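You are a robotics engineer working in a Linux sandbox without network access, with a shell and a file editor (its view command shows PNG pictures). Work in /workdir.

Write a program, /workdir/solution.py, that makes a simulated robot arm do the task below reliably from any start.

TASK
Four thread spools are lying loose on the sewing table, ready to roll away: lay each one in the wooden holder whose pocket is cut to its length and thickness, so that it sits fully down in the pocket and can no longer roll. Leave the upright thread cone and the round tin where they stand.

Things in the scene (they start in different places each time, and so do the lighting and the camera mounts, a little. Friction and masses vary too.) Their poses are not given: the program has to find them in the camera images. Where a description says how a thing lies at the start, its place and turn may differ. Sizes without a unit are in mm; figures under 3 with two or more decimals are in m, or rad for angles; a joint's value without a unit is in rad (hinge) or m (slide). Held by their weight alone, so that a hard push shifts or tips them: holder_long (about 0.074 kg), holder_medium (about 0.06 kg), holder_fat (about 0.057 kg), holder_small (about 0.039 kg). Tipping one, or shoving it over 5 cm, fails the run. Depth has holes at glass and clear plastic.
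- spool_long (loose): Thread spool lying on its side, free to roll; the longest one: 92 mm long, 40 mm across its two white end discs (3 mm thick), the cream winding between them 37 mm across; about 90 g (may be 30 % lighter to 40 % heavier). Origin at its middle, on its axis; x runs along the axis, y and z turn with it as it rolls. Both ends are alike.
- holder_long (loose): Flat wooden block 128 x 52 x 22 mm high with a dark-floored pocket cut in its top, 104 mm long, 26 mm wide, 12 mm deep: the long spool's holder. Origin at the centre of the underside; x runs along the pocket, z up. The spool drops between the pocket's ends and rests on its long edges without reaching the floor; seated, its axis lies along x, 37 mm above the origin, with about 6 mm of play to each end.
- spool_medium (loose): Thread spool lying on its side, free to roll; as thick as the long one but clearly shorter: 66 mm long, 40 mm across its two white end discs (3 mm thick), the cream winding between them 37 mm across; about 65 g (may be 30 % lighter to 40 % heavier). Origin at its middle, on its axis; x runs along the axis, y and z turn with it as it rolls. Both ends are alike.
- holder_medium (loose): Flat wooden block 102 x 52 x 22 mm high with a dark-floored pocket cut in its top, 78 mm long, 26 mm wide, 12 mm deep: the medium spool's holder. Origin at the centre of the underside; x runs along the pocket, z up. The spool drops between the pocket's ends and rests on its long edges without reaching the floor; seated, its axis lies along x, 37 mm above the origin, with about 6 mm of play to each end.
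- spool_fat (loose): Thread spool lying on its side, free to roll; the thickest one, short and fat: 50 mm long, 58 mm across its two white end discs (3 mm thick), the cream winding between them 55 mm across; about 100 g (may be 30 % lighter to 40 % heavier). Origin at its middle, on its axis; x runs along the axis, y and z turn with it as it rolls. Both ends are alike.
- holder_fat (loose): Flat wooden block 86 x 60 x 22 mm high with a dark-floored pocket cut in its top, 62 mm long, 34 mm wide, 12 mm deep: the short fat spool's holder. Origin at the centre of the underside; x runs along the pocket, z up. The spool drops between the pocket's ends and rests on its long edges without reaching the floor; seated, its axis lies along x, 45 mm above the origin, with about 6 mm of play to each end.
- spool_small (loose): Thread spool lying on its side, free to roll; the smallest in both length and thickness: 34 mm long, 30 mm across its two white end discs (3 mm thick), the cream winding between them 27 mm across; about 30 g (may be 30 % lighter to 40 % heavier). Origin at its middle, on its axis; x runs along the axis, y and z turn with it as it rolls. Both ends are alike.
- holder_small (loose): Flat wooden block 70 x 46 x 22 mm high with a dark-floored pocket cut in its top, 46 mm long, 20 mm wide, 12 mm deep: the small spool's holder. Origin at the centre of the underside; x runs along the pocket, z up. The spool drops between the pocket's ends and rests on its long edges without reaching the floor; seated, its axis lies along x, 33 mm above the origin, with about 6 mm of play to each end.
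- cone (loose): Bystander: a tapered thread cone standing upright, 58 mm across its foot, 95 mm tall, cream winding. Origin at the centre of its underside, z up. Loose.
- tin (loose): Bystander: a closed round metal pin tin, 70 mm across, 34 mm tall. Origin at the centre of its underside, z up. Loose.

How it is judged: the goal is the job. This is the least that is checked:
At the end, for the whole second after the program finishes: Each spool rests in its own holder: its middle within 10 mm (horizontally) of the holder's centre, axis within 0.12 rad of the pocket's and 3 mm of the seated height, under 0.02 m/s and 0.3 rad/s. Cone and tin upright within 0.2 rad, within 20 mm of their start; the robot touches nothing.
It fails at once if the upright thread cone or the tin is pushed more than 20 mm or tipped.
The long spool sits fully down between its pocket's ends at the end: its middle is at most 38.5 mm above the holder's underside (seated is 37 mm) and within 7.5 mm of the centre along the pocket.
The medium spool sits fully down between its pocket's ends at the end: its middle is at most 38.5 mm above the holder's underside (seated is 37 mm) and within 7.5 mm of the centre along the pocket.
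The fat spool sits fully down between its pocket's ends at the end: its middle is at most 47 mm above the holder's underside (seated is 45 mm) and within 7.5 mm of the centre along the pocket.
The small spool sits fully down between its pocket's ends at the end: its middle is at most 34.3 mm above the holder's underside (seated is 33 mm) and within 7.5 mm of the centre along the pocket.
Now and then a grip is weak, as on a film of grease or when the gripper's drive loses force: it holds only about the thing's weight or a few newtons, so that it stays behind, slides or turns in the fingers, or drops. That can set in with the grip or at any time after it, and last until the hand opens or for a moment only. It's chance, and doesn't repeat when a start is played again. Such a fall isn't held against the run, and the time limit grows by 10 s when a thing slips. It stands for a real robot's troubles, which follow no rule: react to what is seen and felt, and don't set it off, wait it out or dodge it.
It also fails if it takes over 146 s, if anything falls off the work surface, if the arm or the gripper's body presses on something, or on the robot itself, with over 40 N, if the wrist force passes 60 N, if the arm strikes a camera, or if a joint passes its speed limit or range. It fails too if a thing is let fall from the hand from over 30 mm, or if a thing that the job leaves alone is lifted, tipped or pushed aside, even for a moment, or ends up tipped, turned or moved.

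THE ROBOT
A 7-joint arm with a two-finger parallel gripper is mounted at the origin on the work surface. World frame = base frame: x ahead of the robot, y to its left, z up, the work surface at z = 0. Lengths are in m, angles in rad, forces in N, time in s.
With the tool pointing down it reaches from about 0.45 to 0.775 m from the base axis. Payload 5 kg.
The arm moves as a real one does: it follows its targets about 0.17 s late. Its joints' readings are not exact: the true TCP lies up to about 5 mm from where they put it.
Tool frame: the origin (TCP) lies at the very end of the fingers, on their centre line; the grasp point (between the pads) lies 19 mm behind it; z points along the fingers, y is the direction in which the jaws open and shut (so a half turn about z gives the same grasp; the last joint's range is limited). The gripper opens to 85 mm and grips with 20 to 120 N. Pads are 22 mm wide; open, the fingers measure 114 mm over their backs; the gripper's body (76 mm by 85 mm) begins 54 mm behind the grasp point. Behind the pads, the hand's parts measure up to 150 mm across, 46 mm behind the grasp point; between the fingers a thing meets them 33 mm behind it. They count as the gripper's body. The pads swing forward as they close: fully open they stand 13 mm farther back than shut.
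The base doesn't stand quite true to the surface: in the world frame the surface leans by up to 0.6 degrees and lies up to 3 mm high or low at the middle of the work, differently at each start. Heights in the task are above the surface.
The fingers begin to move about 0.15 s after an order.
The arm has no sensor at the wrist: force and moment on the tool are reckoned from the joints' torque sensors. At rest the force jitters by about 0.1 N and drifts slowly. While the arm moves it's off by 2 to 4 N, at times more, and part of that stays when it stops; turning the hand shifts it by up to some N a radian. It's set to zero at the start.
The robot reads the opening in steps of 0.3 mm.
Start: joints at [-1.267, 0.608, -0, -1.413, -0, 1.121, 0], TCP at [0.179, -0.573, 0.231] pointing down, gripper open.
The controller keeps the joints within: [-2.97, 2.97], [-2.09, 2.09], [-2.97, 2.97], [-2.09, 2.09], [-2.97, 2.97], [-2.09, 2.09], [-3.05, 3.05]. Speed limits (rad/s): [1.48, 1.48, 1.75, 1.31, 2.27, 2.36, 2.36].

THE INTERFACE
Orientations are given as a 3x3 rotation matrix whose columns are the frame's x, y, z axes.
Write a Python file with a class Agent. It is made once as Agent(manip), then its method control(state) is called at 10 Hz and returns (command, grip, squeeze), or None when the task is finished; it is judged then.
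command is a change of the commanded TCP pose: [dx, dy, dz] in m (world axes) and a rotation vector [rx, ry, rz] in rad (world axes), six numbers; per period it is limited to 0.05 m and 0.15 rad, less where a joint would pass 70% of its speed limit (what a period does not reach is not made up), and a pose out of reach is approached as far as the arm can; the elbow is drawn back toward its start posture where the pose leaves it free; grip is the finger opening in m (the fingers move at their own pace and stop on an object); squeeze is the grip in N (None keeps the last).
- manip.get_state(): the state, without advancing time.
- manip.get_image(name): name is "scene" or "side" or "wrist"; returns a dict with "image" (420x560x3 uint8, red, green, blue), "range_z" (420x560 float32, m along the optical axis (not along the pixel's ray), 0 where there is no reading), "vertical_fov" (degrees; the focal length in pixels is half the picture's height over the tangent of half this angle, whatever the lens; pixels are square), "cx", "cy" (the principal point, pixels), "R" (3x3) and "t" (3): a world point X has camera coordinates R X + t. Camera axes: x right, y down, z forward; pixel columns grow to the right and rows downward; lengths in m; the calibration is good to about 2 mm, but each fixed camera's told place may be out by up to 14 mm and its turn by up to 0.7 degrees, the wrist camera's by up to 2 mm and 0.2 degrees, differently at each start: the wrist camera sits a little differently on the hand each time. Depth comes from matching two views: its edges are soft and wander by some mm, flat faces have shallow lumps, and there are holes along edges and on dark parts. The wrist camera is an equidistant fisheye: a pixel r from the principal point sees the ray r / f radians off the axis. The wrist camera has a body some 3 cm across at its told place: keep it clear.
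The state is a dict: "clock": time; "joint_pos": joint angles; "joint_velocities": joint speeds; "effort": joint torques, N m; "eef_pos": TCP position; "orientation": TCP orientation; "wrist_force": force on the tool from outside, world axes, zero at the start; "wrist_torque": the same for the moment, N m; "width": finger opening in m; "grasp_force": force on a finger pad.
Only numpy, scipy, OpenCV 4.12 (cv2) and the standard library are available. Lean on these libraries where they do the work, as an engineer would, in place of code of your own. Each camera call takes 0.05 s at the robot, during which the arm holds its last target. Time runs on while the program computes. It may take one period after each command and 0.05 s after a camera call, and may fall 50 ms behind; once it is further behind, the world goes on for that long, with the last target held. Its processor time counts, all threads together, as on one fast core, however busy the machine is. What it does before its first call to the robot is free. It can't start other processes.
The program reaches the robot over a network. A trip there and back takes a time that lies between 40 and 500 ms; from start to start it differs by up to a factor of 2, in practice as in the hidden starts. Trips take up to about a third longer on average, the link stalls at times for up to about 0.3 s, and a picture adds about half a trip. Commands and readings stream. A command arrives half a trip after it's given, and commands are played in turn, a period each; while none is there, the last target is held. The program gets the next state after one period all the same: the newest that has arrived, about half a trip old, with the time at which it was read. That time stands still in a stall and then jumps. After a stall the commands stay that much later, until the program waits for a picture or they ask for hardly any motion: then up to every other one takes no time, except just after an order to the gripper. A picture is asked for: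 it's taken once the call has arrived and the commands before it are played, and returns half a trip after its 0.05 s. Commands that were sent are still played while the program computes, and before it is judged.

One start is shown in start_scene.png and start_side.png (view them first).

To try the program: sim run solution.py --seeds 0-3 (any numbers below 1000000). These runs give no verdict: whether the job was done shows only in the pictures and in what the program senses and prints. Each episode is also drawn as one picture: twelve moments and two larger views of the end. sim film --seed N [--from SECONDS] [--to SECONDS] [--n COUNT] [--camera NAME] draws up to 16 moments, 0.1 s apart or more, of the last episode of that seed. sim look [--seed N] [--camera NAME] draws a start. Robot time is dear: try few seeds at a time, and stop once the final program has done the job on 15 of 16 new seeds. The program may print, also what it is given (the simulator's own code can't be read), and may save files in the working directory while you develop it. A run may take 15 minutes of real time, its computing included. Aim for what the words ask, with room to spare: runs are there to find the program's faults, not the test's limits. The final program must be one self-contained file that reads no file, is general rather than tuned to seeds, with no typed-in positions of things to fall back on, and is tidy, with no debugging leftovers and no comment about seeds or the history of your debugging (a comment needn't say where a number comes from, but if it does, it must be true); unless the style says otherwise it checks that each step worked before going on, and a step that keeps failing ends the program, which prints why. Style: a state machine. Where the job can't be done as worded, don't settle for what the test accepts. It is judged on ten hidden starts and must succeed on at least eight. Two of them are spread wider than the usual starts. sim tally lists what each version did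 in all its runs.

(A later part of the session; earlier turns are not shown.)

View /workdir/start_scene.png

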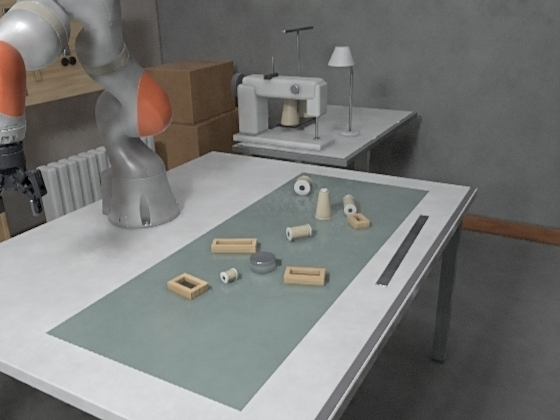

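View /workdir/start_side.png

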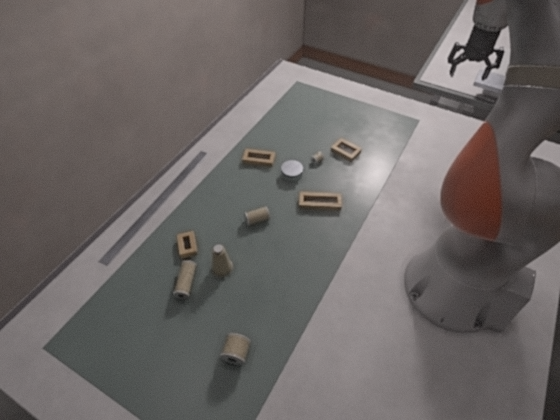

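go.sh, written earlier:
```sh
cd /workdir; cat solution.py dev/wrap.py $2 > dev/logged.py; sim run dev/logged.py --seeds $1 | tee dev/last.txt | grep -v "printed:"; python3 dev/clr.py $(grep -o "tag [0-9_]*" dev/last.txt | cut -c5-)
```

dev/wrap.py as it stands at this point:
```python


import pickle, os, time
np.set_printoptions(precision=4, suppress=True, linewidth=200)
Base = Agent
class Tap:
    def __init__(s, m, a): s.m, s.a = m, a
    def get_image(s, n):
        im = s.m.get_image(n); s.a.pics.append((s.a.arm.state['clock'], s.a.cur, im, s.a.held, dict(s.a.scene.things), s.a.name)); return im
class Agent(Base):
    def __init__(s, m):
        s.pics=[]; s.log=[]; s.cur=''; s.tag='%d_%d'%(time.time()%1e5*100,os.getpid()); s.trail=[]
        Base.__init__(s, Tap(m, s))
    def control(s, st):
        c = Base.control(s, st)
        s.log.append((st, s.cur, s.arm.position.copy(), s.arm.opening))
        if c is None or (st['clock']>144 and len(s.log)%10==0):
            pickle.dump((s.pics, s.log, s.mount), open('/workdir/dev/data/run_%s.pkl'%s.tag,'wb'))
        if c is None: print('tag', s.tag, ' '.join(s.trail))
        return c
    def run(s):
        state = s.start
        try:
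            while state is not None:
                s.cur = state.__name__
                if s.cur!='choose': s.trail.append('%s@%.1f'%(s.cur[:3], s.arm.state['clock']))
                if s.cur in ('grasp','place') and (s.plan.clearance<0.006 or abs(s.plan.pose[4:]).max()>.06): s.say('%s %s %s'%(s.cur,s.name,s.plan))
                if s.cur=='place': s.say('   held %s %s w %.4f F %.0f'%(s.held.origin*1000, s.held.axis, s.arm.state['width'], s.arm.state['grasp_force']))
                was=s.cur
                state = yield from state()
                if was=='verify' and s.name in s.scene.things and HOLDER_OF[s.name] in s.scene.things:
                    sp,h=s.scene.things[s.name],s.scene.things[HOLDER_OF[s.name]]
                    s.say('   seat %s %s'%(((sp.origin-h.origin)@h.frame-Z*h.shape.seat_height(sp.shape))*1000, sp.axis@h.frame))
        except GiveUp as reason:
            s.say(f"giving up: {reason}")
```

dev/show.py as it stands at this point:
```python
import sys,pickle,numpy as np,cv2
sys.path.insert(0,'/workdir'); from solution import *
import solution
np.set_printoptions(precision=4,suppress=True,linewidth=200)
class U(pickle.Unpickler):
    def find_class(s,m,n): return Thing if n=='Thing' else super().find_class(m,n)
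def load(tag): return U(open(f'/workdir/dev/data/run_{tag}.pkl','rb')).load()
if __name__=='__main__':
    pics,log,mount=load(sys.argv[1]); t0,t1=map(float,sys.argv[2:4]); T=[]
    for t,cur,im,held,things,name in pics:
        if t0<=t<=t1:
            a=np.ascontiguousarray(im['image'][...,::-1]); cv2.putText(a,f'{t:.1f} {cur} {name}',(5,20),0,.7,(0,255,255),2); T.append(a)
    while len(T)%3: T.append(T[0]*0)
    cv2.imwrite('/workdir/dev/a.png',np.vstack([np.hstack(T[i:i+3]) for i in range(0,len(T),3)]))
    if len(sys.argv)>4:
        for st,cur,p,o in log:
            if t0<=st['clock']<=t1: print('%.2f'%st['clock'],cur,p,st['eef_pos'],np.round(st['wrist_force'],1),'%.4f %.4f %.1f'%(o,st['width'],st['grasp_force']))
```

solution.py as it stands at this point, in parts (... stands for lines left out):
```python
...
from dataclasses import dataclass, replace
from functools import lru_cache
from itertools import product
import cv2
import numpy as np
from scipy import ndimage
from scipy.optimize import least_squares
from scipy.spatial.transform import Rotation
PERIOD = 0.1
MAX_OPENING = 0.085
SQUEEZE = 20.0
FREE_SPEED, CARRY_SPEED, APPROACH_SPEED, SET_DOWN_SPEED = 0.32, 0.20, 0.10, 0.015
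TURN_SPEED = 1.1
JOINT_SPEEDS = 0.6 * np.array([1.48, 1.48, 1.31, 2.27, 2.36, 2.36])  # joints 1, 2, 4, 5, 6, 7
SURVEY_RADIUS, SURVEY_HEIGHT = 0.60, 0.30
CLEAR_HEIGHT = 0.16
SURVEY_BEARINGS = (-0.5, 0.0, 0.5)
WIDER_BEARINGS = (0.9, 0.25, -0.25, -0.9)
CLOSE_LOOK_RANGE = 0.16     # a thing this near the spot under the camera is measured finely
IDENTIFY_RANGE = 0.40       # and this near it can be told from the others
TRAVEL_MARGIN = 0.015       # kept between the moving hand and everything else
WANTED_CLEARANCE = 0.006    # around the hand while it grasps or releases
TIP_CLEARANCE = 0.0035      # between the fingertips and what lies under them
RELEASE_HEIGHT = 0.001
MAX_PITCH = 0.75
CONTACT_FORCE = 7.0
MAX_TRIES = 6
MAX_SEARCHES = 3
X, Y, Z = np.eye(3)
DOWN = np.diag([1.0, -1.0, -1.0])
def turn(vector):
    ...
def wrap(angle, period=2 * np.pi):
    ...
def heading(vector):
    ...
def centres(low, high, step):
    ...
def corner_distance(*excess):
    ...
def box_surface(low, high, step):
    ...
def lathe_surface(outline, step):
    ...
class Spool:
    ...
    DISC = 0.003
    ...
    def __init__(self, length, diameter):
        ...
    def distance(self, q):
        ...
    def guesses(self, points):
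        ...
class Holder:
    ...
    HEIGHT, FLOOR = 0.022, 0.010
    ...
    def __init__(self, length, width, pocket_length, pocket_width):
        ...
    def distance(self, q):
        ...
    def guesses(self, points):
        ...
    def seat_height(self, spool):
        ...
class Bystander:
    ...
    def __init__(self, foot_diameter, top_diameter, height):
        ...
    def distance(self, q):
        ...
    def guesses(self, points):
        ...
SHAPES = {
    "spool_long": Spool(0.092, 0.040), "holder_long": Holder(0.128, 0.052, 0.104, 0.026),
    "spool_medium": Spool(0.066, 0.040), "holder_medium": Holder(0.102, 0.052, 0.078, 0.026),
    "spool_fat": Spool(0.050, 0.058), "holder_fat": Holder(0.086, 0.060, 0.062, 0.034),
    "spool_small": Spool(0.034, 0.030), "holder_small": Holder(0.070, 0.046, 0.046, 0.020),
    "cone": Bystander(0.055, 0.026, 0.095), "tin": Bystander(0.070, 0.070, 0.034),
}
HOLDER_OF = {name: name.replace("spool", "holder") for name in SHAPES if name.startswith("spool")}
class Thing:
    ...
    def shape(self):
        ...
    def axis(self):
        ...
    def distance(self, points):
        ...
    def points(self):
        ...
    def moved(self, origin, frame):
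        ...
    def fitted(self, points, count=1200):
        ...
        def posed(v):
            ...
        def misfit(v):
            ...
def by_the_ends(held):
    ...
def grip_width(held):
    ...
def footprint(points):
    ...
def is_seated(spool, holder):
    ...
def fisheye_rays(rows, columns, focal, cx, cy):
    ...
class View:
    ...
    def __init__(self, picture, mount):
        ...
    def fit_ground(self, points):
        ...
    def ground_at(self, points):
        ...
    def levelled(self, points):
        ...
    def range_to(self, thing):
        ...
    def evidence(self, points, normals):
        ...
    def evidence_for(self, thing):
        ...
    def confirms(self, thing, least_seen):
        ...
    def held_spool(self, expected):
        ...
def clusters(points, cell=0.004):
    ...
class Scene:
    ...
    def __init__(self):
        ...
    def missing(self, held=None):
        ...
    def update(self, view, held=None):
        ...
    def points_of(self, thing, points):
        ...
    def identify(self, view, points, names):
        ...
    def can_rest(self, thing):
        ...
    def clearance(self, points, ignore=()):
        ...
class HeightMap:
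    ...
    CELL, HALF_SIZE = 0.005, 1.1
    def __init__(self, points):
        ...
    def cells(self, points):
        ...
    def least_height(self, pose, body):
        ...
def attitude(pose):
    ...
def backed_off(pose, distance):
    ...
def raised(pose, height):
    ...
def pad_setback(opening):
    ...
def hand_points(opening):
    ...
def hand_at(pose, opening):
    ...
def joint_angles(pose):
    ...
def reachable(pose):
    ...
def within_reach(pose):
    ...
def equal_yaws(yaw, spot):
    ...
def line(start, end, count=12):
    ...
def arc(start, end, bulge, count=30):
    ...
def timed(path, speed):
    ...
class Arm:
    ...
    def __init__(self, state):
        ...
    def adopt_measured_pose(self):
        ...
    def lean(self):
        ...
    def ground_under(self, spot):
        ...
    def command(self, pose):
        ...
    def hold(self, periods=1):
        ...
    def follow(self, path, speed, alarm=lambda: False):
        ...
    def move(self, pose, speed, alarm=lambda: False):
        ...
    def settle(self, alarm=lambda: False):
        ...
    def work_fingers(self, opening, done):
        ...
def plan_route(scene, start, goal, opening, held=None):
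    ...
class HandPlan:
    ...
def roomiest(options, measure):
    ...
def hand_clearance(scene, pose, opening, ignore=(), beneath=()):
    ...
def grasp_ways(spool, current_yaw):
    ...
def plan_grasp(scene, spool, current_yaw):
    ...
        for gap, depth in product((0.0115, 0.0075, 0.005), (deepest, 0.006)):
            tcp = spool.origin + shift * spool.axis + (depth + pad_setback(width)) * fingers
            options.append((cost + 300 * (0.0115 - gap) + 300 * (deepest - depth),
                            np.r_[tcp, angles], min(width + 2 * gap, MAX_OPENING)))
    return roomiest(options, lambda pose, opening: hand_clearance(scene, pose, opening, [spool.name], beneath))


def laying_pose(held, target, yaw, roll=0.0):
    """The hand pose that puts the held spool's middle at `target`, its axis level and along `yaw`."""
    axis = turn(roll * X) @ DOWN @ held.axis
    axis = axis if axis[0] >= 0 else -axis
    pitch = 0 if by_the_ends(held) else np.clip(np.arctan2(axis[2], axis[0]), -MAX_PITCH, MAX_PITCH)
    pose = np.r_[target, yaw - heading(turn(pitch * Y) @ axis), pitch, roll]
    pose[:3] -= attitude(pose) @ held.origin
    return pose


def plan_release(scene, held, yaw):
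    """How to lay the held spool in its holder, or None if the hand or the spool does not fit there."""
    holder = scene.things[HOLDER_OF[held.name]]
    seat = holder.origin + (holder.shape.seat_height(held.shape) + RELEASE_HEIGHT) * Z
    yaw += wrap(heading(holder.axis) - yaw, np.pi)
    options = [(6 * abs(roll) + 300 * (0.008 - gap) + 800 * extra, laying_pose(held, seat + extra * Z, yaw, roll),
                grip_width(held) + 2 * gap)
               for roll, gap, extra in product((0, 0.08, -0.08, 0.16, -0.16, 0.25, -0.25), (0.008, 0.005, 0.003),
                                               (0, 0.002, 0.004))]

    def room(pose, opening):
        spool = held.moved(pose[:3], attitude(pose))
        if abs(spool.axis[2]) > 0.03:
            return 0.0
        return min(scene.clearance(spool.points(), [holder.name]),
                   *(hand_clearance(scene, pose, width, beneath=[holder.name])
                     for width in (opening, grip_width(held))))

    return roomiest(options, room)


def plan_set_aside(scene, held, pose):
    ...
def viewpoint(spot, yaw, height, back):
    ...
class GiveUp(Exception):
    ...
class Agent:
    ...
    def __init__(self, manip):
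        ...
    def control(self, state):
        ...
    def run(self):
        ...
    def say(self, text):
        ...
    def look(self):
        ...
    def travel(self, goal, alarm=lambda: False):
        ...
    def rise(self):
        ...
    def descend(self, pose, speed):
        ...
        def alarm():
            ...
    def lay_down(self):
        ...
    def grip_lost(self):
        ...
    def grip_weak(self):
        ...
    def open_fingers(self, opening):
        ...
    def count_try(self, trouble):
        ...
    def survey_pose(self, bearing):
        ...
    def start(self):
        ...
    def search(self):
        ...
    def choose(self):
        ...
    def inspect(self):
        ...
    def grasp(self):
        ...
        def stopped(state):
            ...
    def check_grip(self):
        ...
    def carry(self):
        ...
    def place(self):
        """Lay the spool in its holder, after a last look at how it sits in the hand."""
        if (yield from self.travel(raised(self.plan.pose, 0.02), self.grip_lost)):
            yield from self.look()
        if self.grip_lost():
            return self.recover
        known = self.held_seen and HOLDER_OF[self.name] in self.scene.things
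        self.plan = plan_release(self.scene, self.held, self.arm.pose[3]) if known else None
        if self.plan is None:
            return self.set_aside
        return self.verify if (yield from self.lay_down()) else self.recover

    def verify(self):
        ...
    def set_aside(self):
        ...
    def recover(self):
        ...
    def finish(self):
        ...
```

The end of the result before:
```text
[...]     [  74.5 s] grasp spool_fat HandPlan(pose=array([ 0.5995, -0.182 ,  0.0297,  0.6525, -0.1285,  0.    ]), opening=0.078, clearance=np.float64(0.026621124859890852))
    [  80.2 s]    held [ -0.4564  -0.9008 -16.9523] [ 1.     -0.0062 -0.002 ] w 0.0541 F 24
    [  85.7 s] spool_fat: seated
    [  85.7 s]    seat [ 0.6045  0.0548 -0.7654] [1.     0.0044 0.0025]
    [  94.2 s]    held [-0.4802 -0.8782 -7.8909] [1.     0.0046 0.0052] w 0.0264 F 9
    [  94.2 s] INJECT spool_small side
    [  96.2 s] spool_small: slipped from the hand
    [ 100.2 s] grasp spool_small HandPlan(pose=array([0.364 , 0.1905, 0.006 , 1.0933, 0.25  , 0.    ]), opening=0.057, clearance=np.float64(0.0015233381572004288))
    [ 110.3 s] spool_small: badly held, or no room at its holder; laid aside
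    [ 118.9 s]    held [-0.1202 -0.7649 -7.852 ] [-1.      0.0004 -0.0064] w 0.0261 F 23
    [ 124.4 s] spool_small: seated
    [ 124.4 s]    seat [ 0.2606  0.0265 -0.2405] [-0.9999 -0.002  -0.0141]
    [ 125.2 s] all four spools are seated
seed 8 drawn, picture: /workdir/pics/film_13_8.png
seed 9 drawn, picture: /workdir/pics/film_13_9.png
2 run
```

```bash
cd /workdir; sim film --seed 9 --from 27.5 --to 30.5 --n 12 --camera wrist; rm dev/data/run_*; python3 - <<'E'
s=open('dev/wrap.py').read()
s=s.replace("pickle.dump((s.pics, s.log, s.mount), open('/workdir/dev/data/run_%s.pkl'%s.tag,'wb'))",
"""for i,p in enumerate(s.pics): pickle.dump(p, open('/workdir/dev/data/pic_%s_%d.pkl'%(s.tag,i),'wb'))
            pickle.dump((len(s.pics), s.log, s.mount), open('/workdir/dev/data/run_%s.pkl'%s.tag,'wb'))""")
open('dev/wrap.py','w').write(s)
s=open('dev/show.py').read()
s=s.replace("def load(tag): return U(open(f'/workdir/dev/data/run_{tag}.pkl','rb')).load()","""def load(tag):
    n,log,m=U(open(f'/workdir/dev/data/run_{tag}.pkl','rb')).load()
    return [U(open(f'/workdir/dev/data/pic_{tag}_{i}.pkl','rb')).load() for i in range(n)],log,m""")
open('dev/show.py','w').write(s)
E
df -h /workdir | tail -1; ls -t pics | head -1
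```

```text
picture: /workdir/pics/part_0_9.png
/dev/vda        252G  2.1G   80G   3% /
part_0_9.png
```

View /workdir/pics/part_0_9.png

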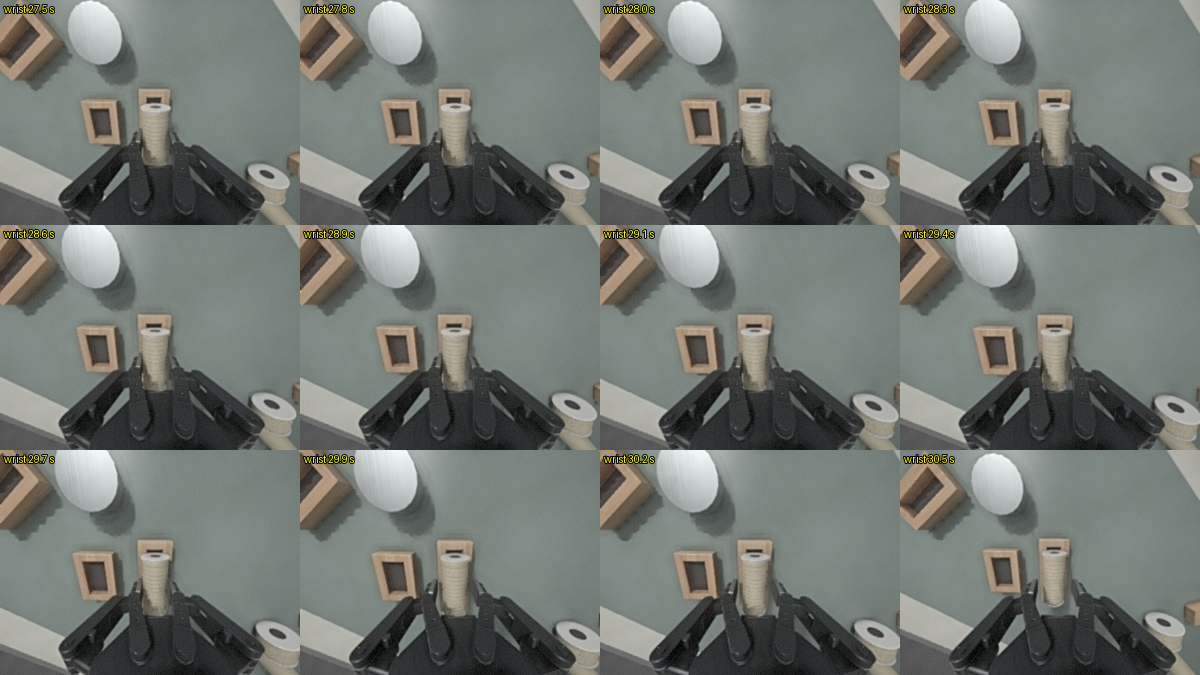

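```bash
cd /workdir; python3 - <<'E'
s=open('solution.py').read()
def R(a,b):
    global s
    assert s.count(a)==1,a
    s=s.replace(a,b)
R('''        if (yield from self.travel(raised(self.plan.pose, 0.02), self.grip_lost)):
            yield from self.look()
''','''        holder = self.scene.things[HOLDER_OF[self.name]]
        if (yield from self.travel(raised(self.plan.pose, 0.02), self.grip_lost)):
            yield from self.look()
''')
R('''        known = self.held_seen and HOLDER_OF[self.name] in self.scene.things
        self.plan = plan_release(self.scene, self.held, self.arm.pose[3]) if known else None
''','''        self.scene.things[holder.name] = holder     # the spool now hides it: the earlier measurement is better
        self.plan = plan_release(self.scene, self.held, self.arm.pose[3]) if self.held_seen else None
''')
open('solution.py','w').write(s)
E
cat > dev/fault2.py <<'E'

Logged = Agent
class Agent(Logged):
    """Lets spools go in mid-carry."""
    def __init__(s,m):
        Logged.__init__(s,m); s.done=set(); s.n=0
    def control(s,st):
        c=Logged.control(s,st)
        s.n = s.n+1 if s.cur=='carry' else 0
        if s.n==12 and s.name not in s.done and len(s.done)<3:
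            s.done.add(s.name); s.k=2; s.say('INJECT drop %s at %s'%(s.name,s.arm.pose))
        if getattr(s,'k',0)>0:
            s.k-=1; return c[0],grip_width(s.held)+.008,c[2]
        return c
E
cat > dev/fault3.py <<'E'

Logged = Agent
class Agent(Logged):
    """Stands spools on an end."""
    def __init__(s,m):
        Logged.__init__(s,m); s.done=set(); s.up=False
    def grasp(s):
        if s.name in('spool_fat','spool_medium') and s.name not in s.done:
            s.done.add(s.name); sp=s.scene.things[s.name]
            for pitch in(.78,-.78):
                p=s.plan.pose.copy(); p[4]=pitch; p[:3]=sp.origin+.008*attitude(p)[:,2]
                if reachable(p) and reachable(backed_off(p,.07)) and hand_clearance(s.scene,p,s.plan.opening,[s.name])>.004: s.plan.pose=p; s.up=True; break
        return (yield from Logged.grasp(s))
    def check_grip(s):
        if not s.up: return (yield from Logged.check_grip(s))
        s.up=False; yield from s.look(); s.say('INJECT upright %s %s %s'%(s.name,s.held_seen,s.held.axis))
        real=laying_pose
        def standing(held,target,yaw,roll=0):
            p=np.r_[target,yaw,-np.sign(s.arm.pose[4])*.79,0]; p[:3]-=attitude(p)@held.origin; return p
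        globals()['laying_pose']=standing
        s.plan=plan_set_aside(s.scene,s.held,s.arm.pose); globals()['laying_pose']=real
        yield from s.travel(raised(s.plan.pose,.015)); yield from s.lay_down(); del s.scene.things[s.name]
        yield from s.rise()
        return s.choose
E
bash dev/go.sh 10-12 dev/fault2.py;  bash dev/go.sh 13 dev/fault3.py
```

```text
seed 10: ran (118.2 s, 1.34 s of it while the program computed)
  peaks (forces smoothed over 0.04 s; joint_speed as a share of its limit): {'wrist_N': 3.49, 'joint_speed': 0.54}
    [   7.0 s] searching for spool_medium
    [  23.6 s] INJECT drop spool_fat at [ 0.5317  0.1212  0.0644  1.9239 -0.0027  0.    ]
    [  25.5 s] spool_fat: slipped from the hand
    [  34.5 s]    held [ -0.4496  -3.0087 -17.2646] [ 1.     -0.0037  0.0027] w 0.0544 F 22
    [  39.7 s] spool_fat: seated
    [  39.7 s]    seat [ 0.8817 -0.5869 -0.7403] [0.9999 0.0061 0.0087]
    [  39.7 s] searching for holder_long
    [  60.6 s] INJECT drop spool_small at [ 0.426  -0.0237  0.051  -1.3805 -0.0087  0.    ]
    [  62.3 s] spool_small: slipped from the hand
    [  71.8 s]    held [ 0.3739 -2.8673 -8.0725] [-1.      0.0016 -0.0028] w 0.0261 F 23
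    [  77.1 s] spool_small: seated
    [  77.1 s]    seat [-0.4562 -0.2426 -0.1698] [ 1.      0.0064 -0.0043]
    [  83.9 s] INJECT drop spool_long at [ 0.4675  0.021   0.0575 -1.6573 -0.0003  0.    ]
    [  85.7 s] spool_long: slipped from the hand
    [  94.0 s]    held [  0.1879  -2.8683 -13.0202] [-1.     -0.0012  0.0003] w 0.0361 F 23
    [  99.3 s] spool_long: seated
    [  99.3 s]    seat [-0.2097 -0.2644 -0.5622] [ 1.      0.0019 -0.0002]
    [ 110.8 s]    held [ -0.3295  -2.9154 -13.0723] [-1.      0.0043 -0.0036] w 0.0361 F 23
    [ 116.0 s] spool_medium: seated
    [ 116.0 s]    seat [-0.2132 -0.1294 -0.6665] [ 1.     -0.004  -0.0021]
    [ 116.8 s] all four spools are seated
    tag 1925471_24835 sta@0.0 sea@7.0 ins@16.2 gra@18.6 che@21.8 car@22.5 che@23.9 rec@24.8 ins@26.7 gra@28.0 che@31.2 car@31.9 pla@34.5 ver@38.6 sea@39.7 ins@52.5 gra@55.8 che@58.8 car@59.5 che@60.9 rec@61.8 ins@63.6 gra@64.9 che@67.9 car@68.6 pla@71.8 ver@76.0 ins@77.1 gra@79.0 che@82.0 car@82.8 che@84.2 rec@85.1 ins@87.0 gra@88.3 che@91.4 car@92.2 pla@94.0 ver@98.1 ins@99.3 gra@102.5 che@105.6 car@106.3 pla@110.8 ver@114.9 fin@116.0
seed 11: ran (106.48 s, 2.47 s of it while the program computed)
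  peaks (forces smoothed over 0.04 s; joint_speed as a share of its limit): {'wrist_N': 3.79, 'joint_speed': 0.45}
    [  13.6 s] INJECT drop spool_small at [ 0.555   0.0896  0.0551  0.11   -0.0024  0.    ]
    [  15.4 s] spool_small: slipped from the hand
    [  19.2 s] grasp spool_small HandPlan(pose=array([ 0.5564,  0.1242,  0.0055, -1.3055,  0.    ,  0.    ]), opening=0.057, clearance=np.float64(0.004243403356647978))
    [  28.4 s] spool_small: badly held, or no room at its holder; laid aside
    [  36.9 s]    held [ 0.5546 -1.0251 -8.0985] [ 1.      0.001  -0.0044] w 0.0261 F 23
    [  42.5 s] spool_small: seated
    [  42.5 s]    seat [ 0.546   0.0846 -0.443 ] [-1.      0.0073  0.0001]
    [  49.2 s] INJECT drop spool_fat at [ 0.5447 -0.0729  0.0734 -0.1713 -0.0018  0.    ]
    [  51.1 s] spool_fat: slipped from the hand
    [  60.7 s]    held [ -8.846   -1.0306 -17.2705] [ 1.     -0.0063  0.003 ] w 0.0544 F 22
    [  66.2 s] spool_fat: seated
    [  66.2 s]    seat [-0.0584  0.231  -0.3356] [1.     0.0068 0.003 ]
    [  73.2 s] INJECT drop spool_medium at [0.3957 0.1967 0.0573 0.5028 0.0007 0.    ]
    [  75.0 s] spool_medium: slipped from the hand
    [  83.0 s]    held [  0.167   -1.0974 -13.1023] [ 1.      0.0007 -0.0001] w 0.0361 F 23
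    [  88.6 s] spool_medium: seated
    [  88.6 s]    seat [-0.0798  0.2164 -0.5425] [ 1.     -0.0029  0.0012]
    [  99.0 s]    held [  0.4256  -1.0088 -13.1068] [1.     0.0019 0.0003] w 0.0361 F 23
    [ 104.3 s] spool_long: seated
    [ 104.3 s]    seat [-0.1546 -0.2976 -0.5558] [-1.     -0.0024 -0.0011]
    [ 105.1 s] all four spools are seated
    tag 1925470_24832 sta@0.0 ins@7.0 gra@8.7 che@11.7 car@12.5 che@13.9 rec@14.9 ins@16.8 gra@19.2 che@22.2 set@23.0 ins@28.4 gra@30.9 che@33.9 car@34.7 pla@36.9 ver@41.3 ins@42.5 gra@44.1 che@47.3 car@48.1 che@49.5 rec@50.4 ins@52.4 gra@54.6 che@57.8 car@58.6 pla@60.7 ver@65.0 ins@66.2 gra@68.2 che@71.3 car@72.1 che@73.5 rec@74.4 ins@76.3 gra@77.6 che@80.7 car@81.6 pla@83.0 ver@87.4 ins@88.6 gra@91.4 che@94.5 car@95.3 pla@99.0 ver@103.1 fin@104.3
seed 12: ran (98.26 s, 1.78 s of it while the program computed)
  peaks (forces smoothed over 0.04 s; joint_speed as a share of its limit): {'wrist_N': 4.24, 'joint_speed': 0.58}
    [  13.8 s] INJECT drop spool_medium at [ 0.4824  0.0405  0.0548 -0.1061 -0.0011  0.    ]
    [  15.5 s] spool_medium: slipped from the hand
    [  26.5 s]    held [  0.8446  -1.8314 -13.0779] [ 1.     -0.0003 -0.0007] w 0.0361 F 23
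    [  31.7 s] spool_medium: seated
    [  31.7 s]    seat [ 0.1638 -0.1516 -0.7781] [-1.     -0.0037  0.0052]
    [  38.3 s] INJECT drop spool_long at [ 0.5105 -0.0697  0.075  -0.6231  0.      0.    ]
    [  39.6 s] spool_long: slipped from the hand
    [  43.2 s] grasp spool_long HandPlan(pose=array([ 0.3158, -0.1392,  0.0068, -1.1608,  0.2498, -0.12  ]), opening=0.06, clearance=np.float64(0.00806284781277235))
    [  49.3 s] place spool_long HandPlan(pose=array([ 0.5507, -0.1006,  0.0272, -0.6115,  0.2504,  0.    ]), opening=0.053, clearance=np.float64(0.00736153747019154))
    [  49.3 s]    held [  0.3558  -1.8005 -12.9323] [-0.9687 -0.0138  0.2478] w 0.0361 F 23
    [  55.0 s] spool_long: seated
    [  55.0 s]    seat [ 0.5898  0.017  -0.6796] [ 1.      0.004  -0.0011]
    [  62.1 s] INJECT drop spool_fat at [ 0.488   0.0773  0.0585  0.5645 -0.0024  0.    ]
    [  64.0 s] spool_fat: slipped from the hand
    [  72.7 s]    held [  0.4841  -1.7579 -17.2145] [1.     0.0046 0.002 ] w 0.0544 F 23
    [  78.0 s] spool_fat: seated
    [  78.0 s]    seat [ 0.2195 -0.1314 -0.7892] [1.     0.0086 0.0004]
    [  90.7 s]    held [ 0.5876 -1.8412 -7.868 ] [-1.     -0.0045  0.0003] w 0.0261 F 22
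    [  96.1 s] spool_small: seated
    [  96.1 s]    seat [-0.0465  0.1113 -0.2933] [ 1.     -0.0005 -0.0065]
    [  96.9 s] all four spools are seated
    tag 1925470_24833 sta@0.0 ins@7.1 gra@8.8 che@11.9 car@12.7 che@14.1 rec@14.9 ins@16.9 gra@19.4 che@22.5 car@23.3 pla@26.5 ver@30.5 ins@31.7 gra@33.4 che@36.5 car@37.2 rec@39.0 ins@40.9 gra@43.2 che@46.5 car@47.3 pla@49.3 ver@53.5 ins@55.0 gra@57.0 che@60.2 car@61.0 che@62.4 rec@63.2 ins@65.3 gra@66.9 che@70.1 car@70.8 pla@72.7 ver@76.8 ins@78.0 gra@80.7 che@83.7 car@84.5 pla@90.7 ver@94.9 fin@96.1
seed 10 drawn, picture: /workdir/pics/film_16_10.png
seed 11 drawn, picture: /workdir/pics/film_16_11.png
seed 12 drawn, picture: /workdir/pics/film_16_12.png
3 run
1925471_24835 {'other': (13.4, 'spool_long', 'carry', 31.9), 'tin': (18.2, 'tin', 'place', 97.4), 'cone': (42.9, 'cone', 'grasp', 81.3)}
1925470_24832 {'other': (4.2, 'holder_medium', 'grasp', 22.0), 'tin': (22.2, 'tin', 'carry', 48.8), 'cone': (8.1, 'cone', 'place', 86.5)}
1925470_24833 {'other': (16.3, 'spool_medium', 'carry', 89.2), 'cone': (53.2, 'cone', 'place', 94.2), 'tin': (21.9, 'tin', 'carry', 85.2)}
seed 13: ran (94.54 s, 0.65 s of it while the program computed)
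  peaks (forces smoothed over 0.04 s; joint_speed as a share of its limit): {'wrist_N': 3.39, 'joint_speed': 0.57}
    [  15.5 s]    held [ -0.0925  -0.6814 -17.0058] [ 1.     -0.0004  0.0012] w 0.0544 F 22
    [  20.9 s] spool_fat: seated
    [  20.9 s]    seat [ 0.7285  0.0126 -0.7324] [ 1.     -0.0047 -0.0004]
    [  27.9 s] INJECT upright spool_medium True [0.7149 0.0011 0.6992]
    [  33.3 s] searching for spool_medium
    [  37.5 s] grasp spool_medium HandPlan(pose=array([ 0.6365, -0.0022,  0.0227,  0.5887, -0.75  ,  0.    ]), opening=0.06, clearance=np.float64(0.03272740634949342))
    [  48.3 s] spool_medium: badly held, or no room at its holder; laid aside
    [  57.1 s]    held [  0.0443  -0.7265 -12.7805] [-1.     -0.0006 -0.0016] w 0.0361 F 23
    [  62.4 s] spool_medium: seated
    [  62.4 s]    seat [ 0.445  -0.1498 -0.5847] [-1.      0.007  -0.0013]
    [  71.3 s]    held [-1.0053 -0.7947 -7.7452] [ 1.     -0.0004  0.0094] w 0.0261 F 23
    [  76.7 s] spool_small: seated
    [  76.7 s]    seat [-0.015  -0.1098 -0.2357] [ 0.9999 -0.012  -0.0012]
    [  87.1 s]    held [  0.0625  -0.6534 -12.8866] [-1.     -0.0019 -0.0012] w 0.0361 F 23
    [  92.4 s] spool_long: seated
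    [  92.4 s]    seat [-0.4899 -0.2015 -0.6945] [1.     0.0007 0.    ]
    [  93.2 s] all four spools are seated
    tag 1936932_1361 sta@0.0 ins@6.9 gra@8.7 che@11.9 car@12.6 pla@15.5 ver@19.7 ins@20.9 gra@22.6 che@27.0 sea@33.3 ins@35.9 gra@37.5 che@42.4 car@43.3 set@43.3 ins@48.3 gra@50.1 che@53.2 car@54.0 pla@57.1 ver@61.2 ins@62.4 gra@64.8 che@67.8 car@68.6 pla@71.3 ver@75.6 ins@76.7 gra@80.6 che@83.7 car@84.4 pla@87.1 ver@91.2 fin@92.4
seed 13 drawn, picture: /workdir/pics/film_17_13.png
1 run
1936932_1361 {'other': (14.7, 'spool_medium', 'carry', 70.3), 'tin': (48.8, 'tin', 'carry', 55.6), 'cone': (15.0, 'cone', 'inspect', 79.1)}
```

```bash
cd /workdir; cat > dev/t3.py <<'E'
from show import *
pics,log,mount=load(sys.argv[1]); names=sys.argv[2].split(','); 
for i,(t,cur,im,held,things,name) in enumerate(pics):
    if not float(sys.argv[3])<=t<=float(sys.argv[4]): continue
    v=View(im,mount); sc=Scene(); sc.things=dict(things); m=sc.update(v,held)
    for n in names:
        a,b=things.get(n),sc.things.get(n)
        print(round(t,1),cur,n,'prior',a and (a.origin,round(heading(a.axis),2),np.array(v.evidence_for(a)),round(v.range_to(a),2)),'post',b and (b.origin,round(heading(b.axis),2),round(b.axis[2],2),np.array(v.evidence_for(b))),n in m,len(sc.unexplained))
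E
python3 dev/t3.py 1925471_24835 spool_medium 0 17; python3 dev/t3.py 1925471_24835 holder_long 0 53; python3 dev/t3.py 1925470_24832 spool_fat 50 58; python3 dev/show.py 1925470_24832 50 58; cp dev/a.png dev/b.png; python3 dev/show.py 1925471_24835 0 53
```

View /workdir/dev/a.png

View /workdir/dev/b.png

```text
0.0 start spool_medium prior None post (array([ 0.5035, -0.4558,  0.0193]), np.float64(2.99), np.float64(0.01), array([0.94 , 0.039])) True 3497
2.3 start spool_medium prior None post (array([ 0.4982, -0.4549,  0.0191]), np.float64(3.0), np.float64(-0.01), array([0.9948, 0.0263])) True 2485
4.7 start spool_medium prior (array([ 0.4982, -0.4549,  0.0191]), np.float64(3.0), array([1.    , 0.1693]), np.float64(0.5)) post (array([ 0.4982, -0.4549,  0.0191]), np.float64(3.0), np.float64(-0.01), array([1.    , 0.1693])) False 1491
6.7 start spool_medium prior (array([ 0.4982, -0.4549,  0.0191]), np.float64(3.0), array([0.9634, 0.4022]), np.float64(0.79)) post None False 272
8.1 search spool_medium prior None post None False 261
9.8 search spool_medium prior None post None False 0
12.4 search spool_medium prior None post None False 602
13.9 search spool_medium prior None post None False 385
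15.9 search spool_medium prior None post (array([ 0.4963, -0.4563,  0.0189]), np.float64(3.04), np.float64(0.0), array([0.9841, 0.0376])) True 0
0.0 start holder_long prior None post None False 3497
2.3 start holder_long prior None post (array([ 0.4789, -0.1478, -0.0007]), np.float64(0.54), np.float64(0.0), array([0.9178, 0.0269])) True 2485
4.7 start holder_long prior (array([ 0.4789, -0.1478, -0.0007]), np.float64(0.54), array([0.8543, 0.1635]), np.float64(0.26)) post (array([ 0.4789, -0.1478, -0.0007]), np.float64(0.54), np.float64(0.0), array([0.8543, 0.1635])) False 1491
6.7 start holder_long prior (array([ 0.4789, -0.1478, -0.0007]), np.float64(0.54), array([0.6924, 0.2021]), np.float64(0.5)) post (array([ 0.4789, -0.1478, -0.0007]), np.float64(0.54), np.float64(0.0), array([0.6924, 0.2021])) False 272
8.1 search holder_long prior (array([ 0.4789, -0.1478, -0.0007]), np.float64(0.54), array([0.6866, 0.2399]), np.float64(0.5)) post (array([ 0.4789, -0.1478, -0.0007]), np.float64(0.54), np.float64(0.0), array([0.6866, 0.2399])) False 261
9.8 search holder_long prior (array([ 0.4789, -0.1478, -0.0007]), np.float64(0.54), array([0.097 , 0.5763]), np.float64(0.69)) post (array([ 0.4789, -0.1478, -0.0007]), np.float64(0.54), np.float64(0.0), array([0.097 , 0.5763])) False 0
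12.4 search holder_long prior (array([ 0.4789, -0.1478, -0.0007]), np.float64(0.54), array([0.8644, 0.1546]), np.float64(0.26)) post (array([ 0.4789, -0.1478, -0.0007]), np.float64(0.54), np.float64(0.0), array([0.8644, 0.1546])) False 602
13.9 search holder_long prior (array([ 0.4789, -0.1478, -0.0007]), np.float64(0.54), array([0.8563, 0.1726]), np.float64(0.37)) post (array([ 0.4789, -0.1478, -0.0007]), np.float64(0.54), np.float64(0.0), array([0.8563, 0.1726])) False 385
15.9 search holder_long prior (array([ 0.4789, -0.1478, -0.0007]), np.float64(0.54), array([0.9062, 0.0239]), np.float64(0.19)) post (array([ 0.4767, -0.1494, -0.0005]), np.float64(0.55), np.float64(0.0), array([0.9135, 0.0316])) True 0
18.4 inspect holder_long prior (array([ 0.4767, -0.1494, -0.0005]), np.float64(0.55), array([0.753 , 0.2419]), np.float64(0.22)) post (array([ 0.4767, -0.1494, -0.0005]), np.float64(0.55), np.float64(0.0), array([0.753 , 0.2419])) False 0
22.3 check_grip holder_long prior (array([ 0.4767, -0.1494, -0.0005]), np.float64(0.55), array([0.1377, 0.5294]), np.float64(0.24)) post (array([ 0.4767, -0.1494, -0.0005]), np.float64(0.55), np.float64(0.0), array([0.1377, 0.5294])) False 0
24.4 check_grip holder_long prior (array([ 0.4767, -0.1494, -0.0005]), np.float64(0.55), array([0.0247, 0.6667]), np.float64(0.37)) post (array([ 0.4767, -0.1494, -0.0005]), np.float64(0.55), np.float64(0.0), array([0.0247, 0.6667])) False 1985
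26.5 recover holder_long prior (array([ 0.4767, -0.1494, -0.0005]), np.float64(0.55), array([0.1234, 0.1467]), np.float64(0.37)) post (array([ 0.4767, -0.1494, -0.0005]), np.float64(0.55), np.float64(0.0), array([0.1234, 0.1467])) False 0
27.7 inspect holder_long prior (array([ 0.4767, -0.1494, -0.0005]), np.float64(0.55), array([0.1332, 0.321 ]), np.float64(0.3)) post (array([ 0.4767, -0.1494, -0.0005]), np.float64(0.55), np.float64(0.0), array([0.1332, 0.321 ])) False 0
31.7 check_grip holder_long prior (array([ 0.4767, -0.1494, -0.0005]), np.float64(0.55), array([0., 0.]), np.float64(0.33)) post (array([ 0.4767, -0.1494, -0.0005]), np.float64(0.55), np.float64(0.0), array([0., 0.])) False 0
34.2 carry holder_long prior (array([ 0.4767, -0.1494, -0.0005]), np.float64(0.55), array([0.3195, 0.5093]), np.float64(0.56)) post (array([ 0.4767, -0.1494, -0.0005]), np.float64(0.55), np.float64(0.0), array([0.3195, 0.5093])) False 0
35.5 place holder_long prior (array([ 0.4767, -0.1494, -0.0005]), np.float64(0.55), array([0.2135, 0.5854]), np.float64(0.59)) post (array([ 0.4767, -0.1494, -0.0005]), np.float64(0.55), np.float64(0.0), array([0.2135, 0.5854])) False 0
39.5 verify holder_long prior (array([ 0.4767, -0.1494, -0.0005]), np.float64(0.55), array([0.5214, 0.4574]), np.float64(0.57)) post None False 708
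42.7 search holder_long prior None post None False 325
44.3 search holder_long prior None post None False 1312
45.8 search holder_long prior None post (array([ 0.4748, -0.1516, -0.0005]), np.float64(0.54), np.float64(0.0), array([0.8846, 0.0366])) True 385
48.0 search holder_long prior (array([ 0.4748, -0.1516, -0.0005]), np.float64(0.54), array([0.2105, 0.1562]), np.float64(0.69)) post (array([ 0.4748, -0.1516, -0.0005]), np.float64(0.54), np.float64(0.0), array([0.2105, 0.1562])) False 149
50.7 search holder_long prior (array([ 0.4748, -0.1516, -0.0005]), np.float64(0.54), array([0.8907, 0.0523]), np.float64(0.26)) post (array([ 0.4753, -0.1502, -0.0005]), np.float64(0.53), np.float64(0.0), array([0.8846, 0.0137])) True 603
52.2 search holder_long prior (array([ 0.4753, -0.1502, -0.0005]), np.float64(0.53), array([0.9327, 0.0593]), np.float64(0.19)) post (array([ 0.4769, -0.1488, -0.0006]), np.float64(0.53), np.float64(0.0), array([0.9231, 0.0391])) True 0
52.1 recover spool_fat prior None post (array([ 0.5704, -0.0283,  0.0282]), np.float64(1.22), np.float64(0.0), array([1., 0.])) True 0
54.3 inspect spool_fat prior (array([ 0.5704, -0.0283,  0.0282]), np.float64(1.22), array([1.    , 0.0812]), np.float64(0.04)) post (array([ 0.5711, -0.031 ,  0.0282]), np.float64(1.23), np.float64(0.0), array([0.9898, 0.0051])) True 0
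```

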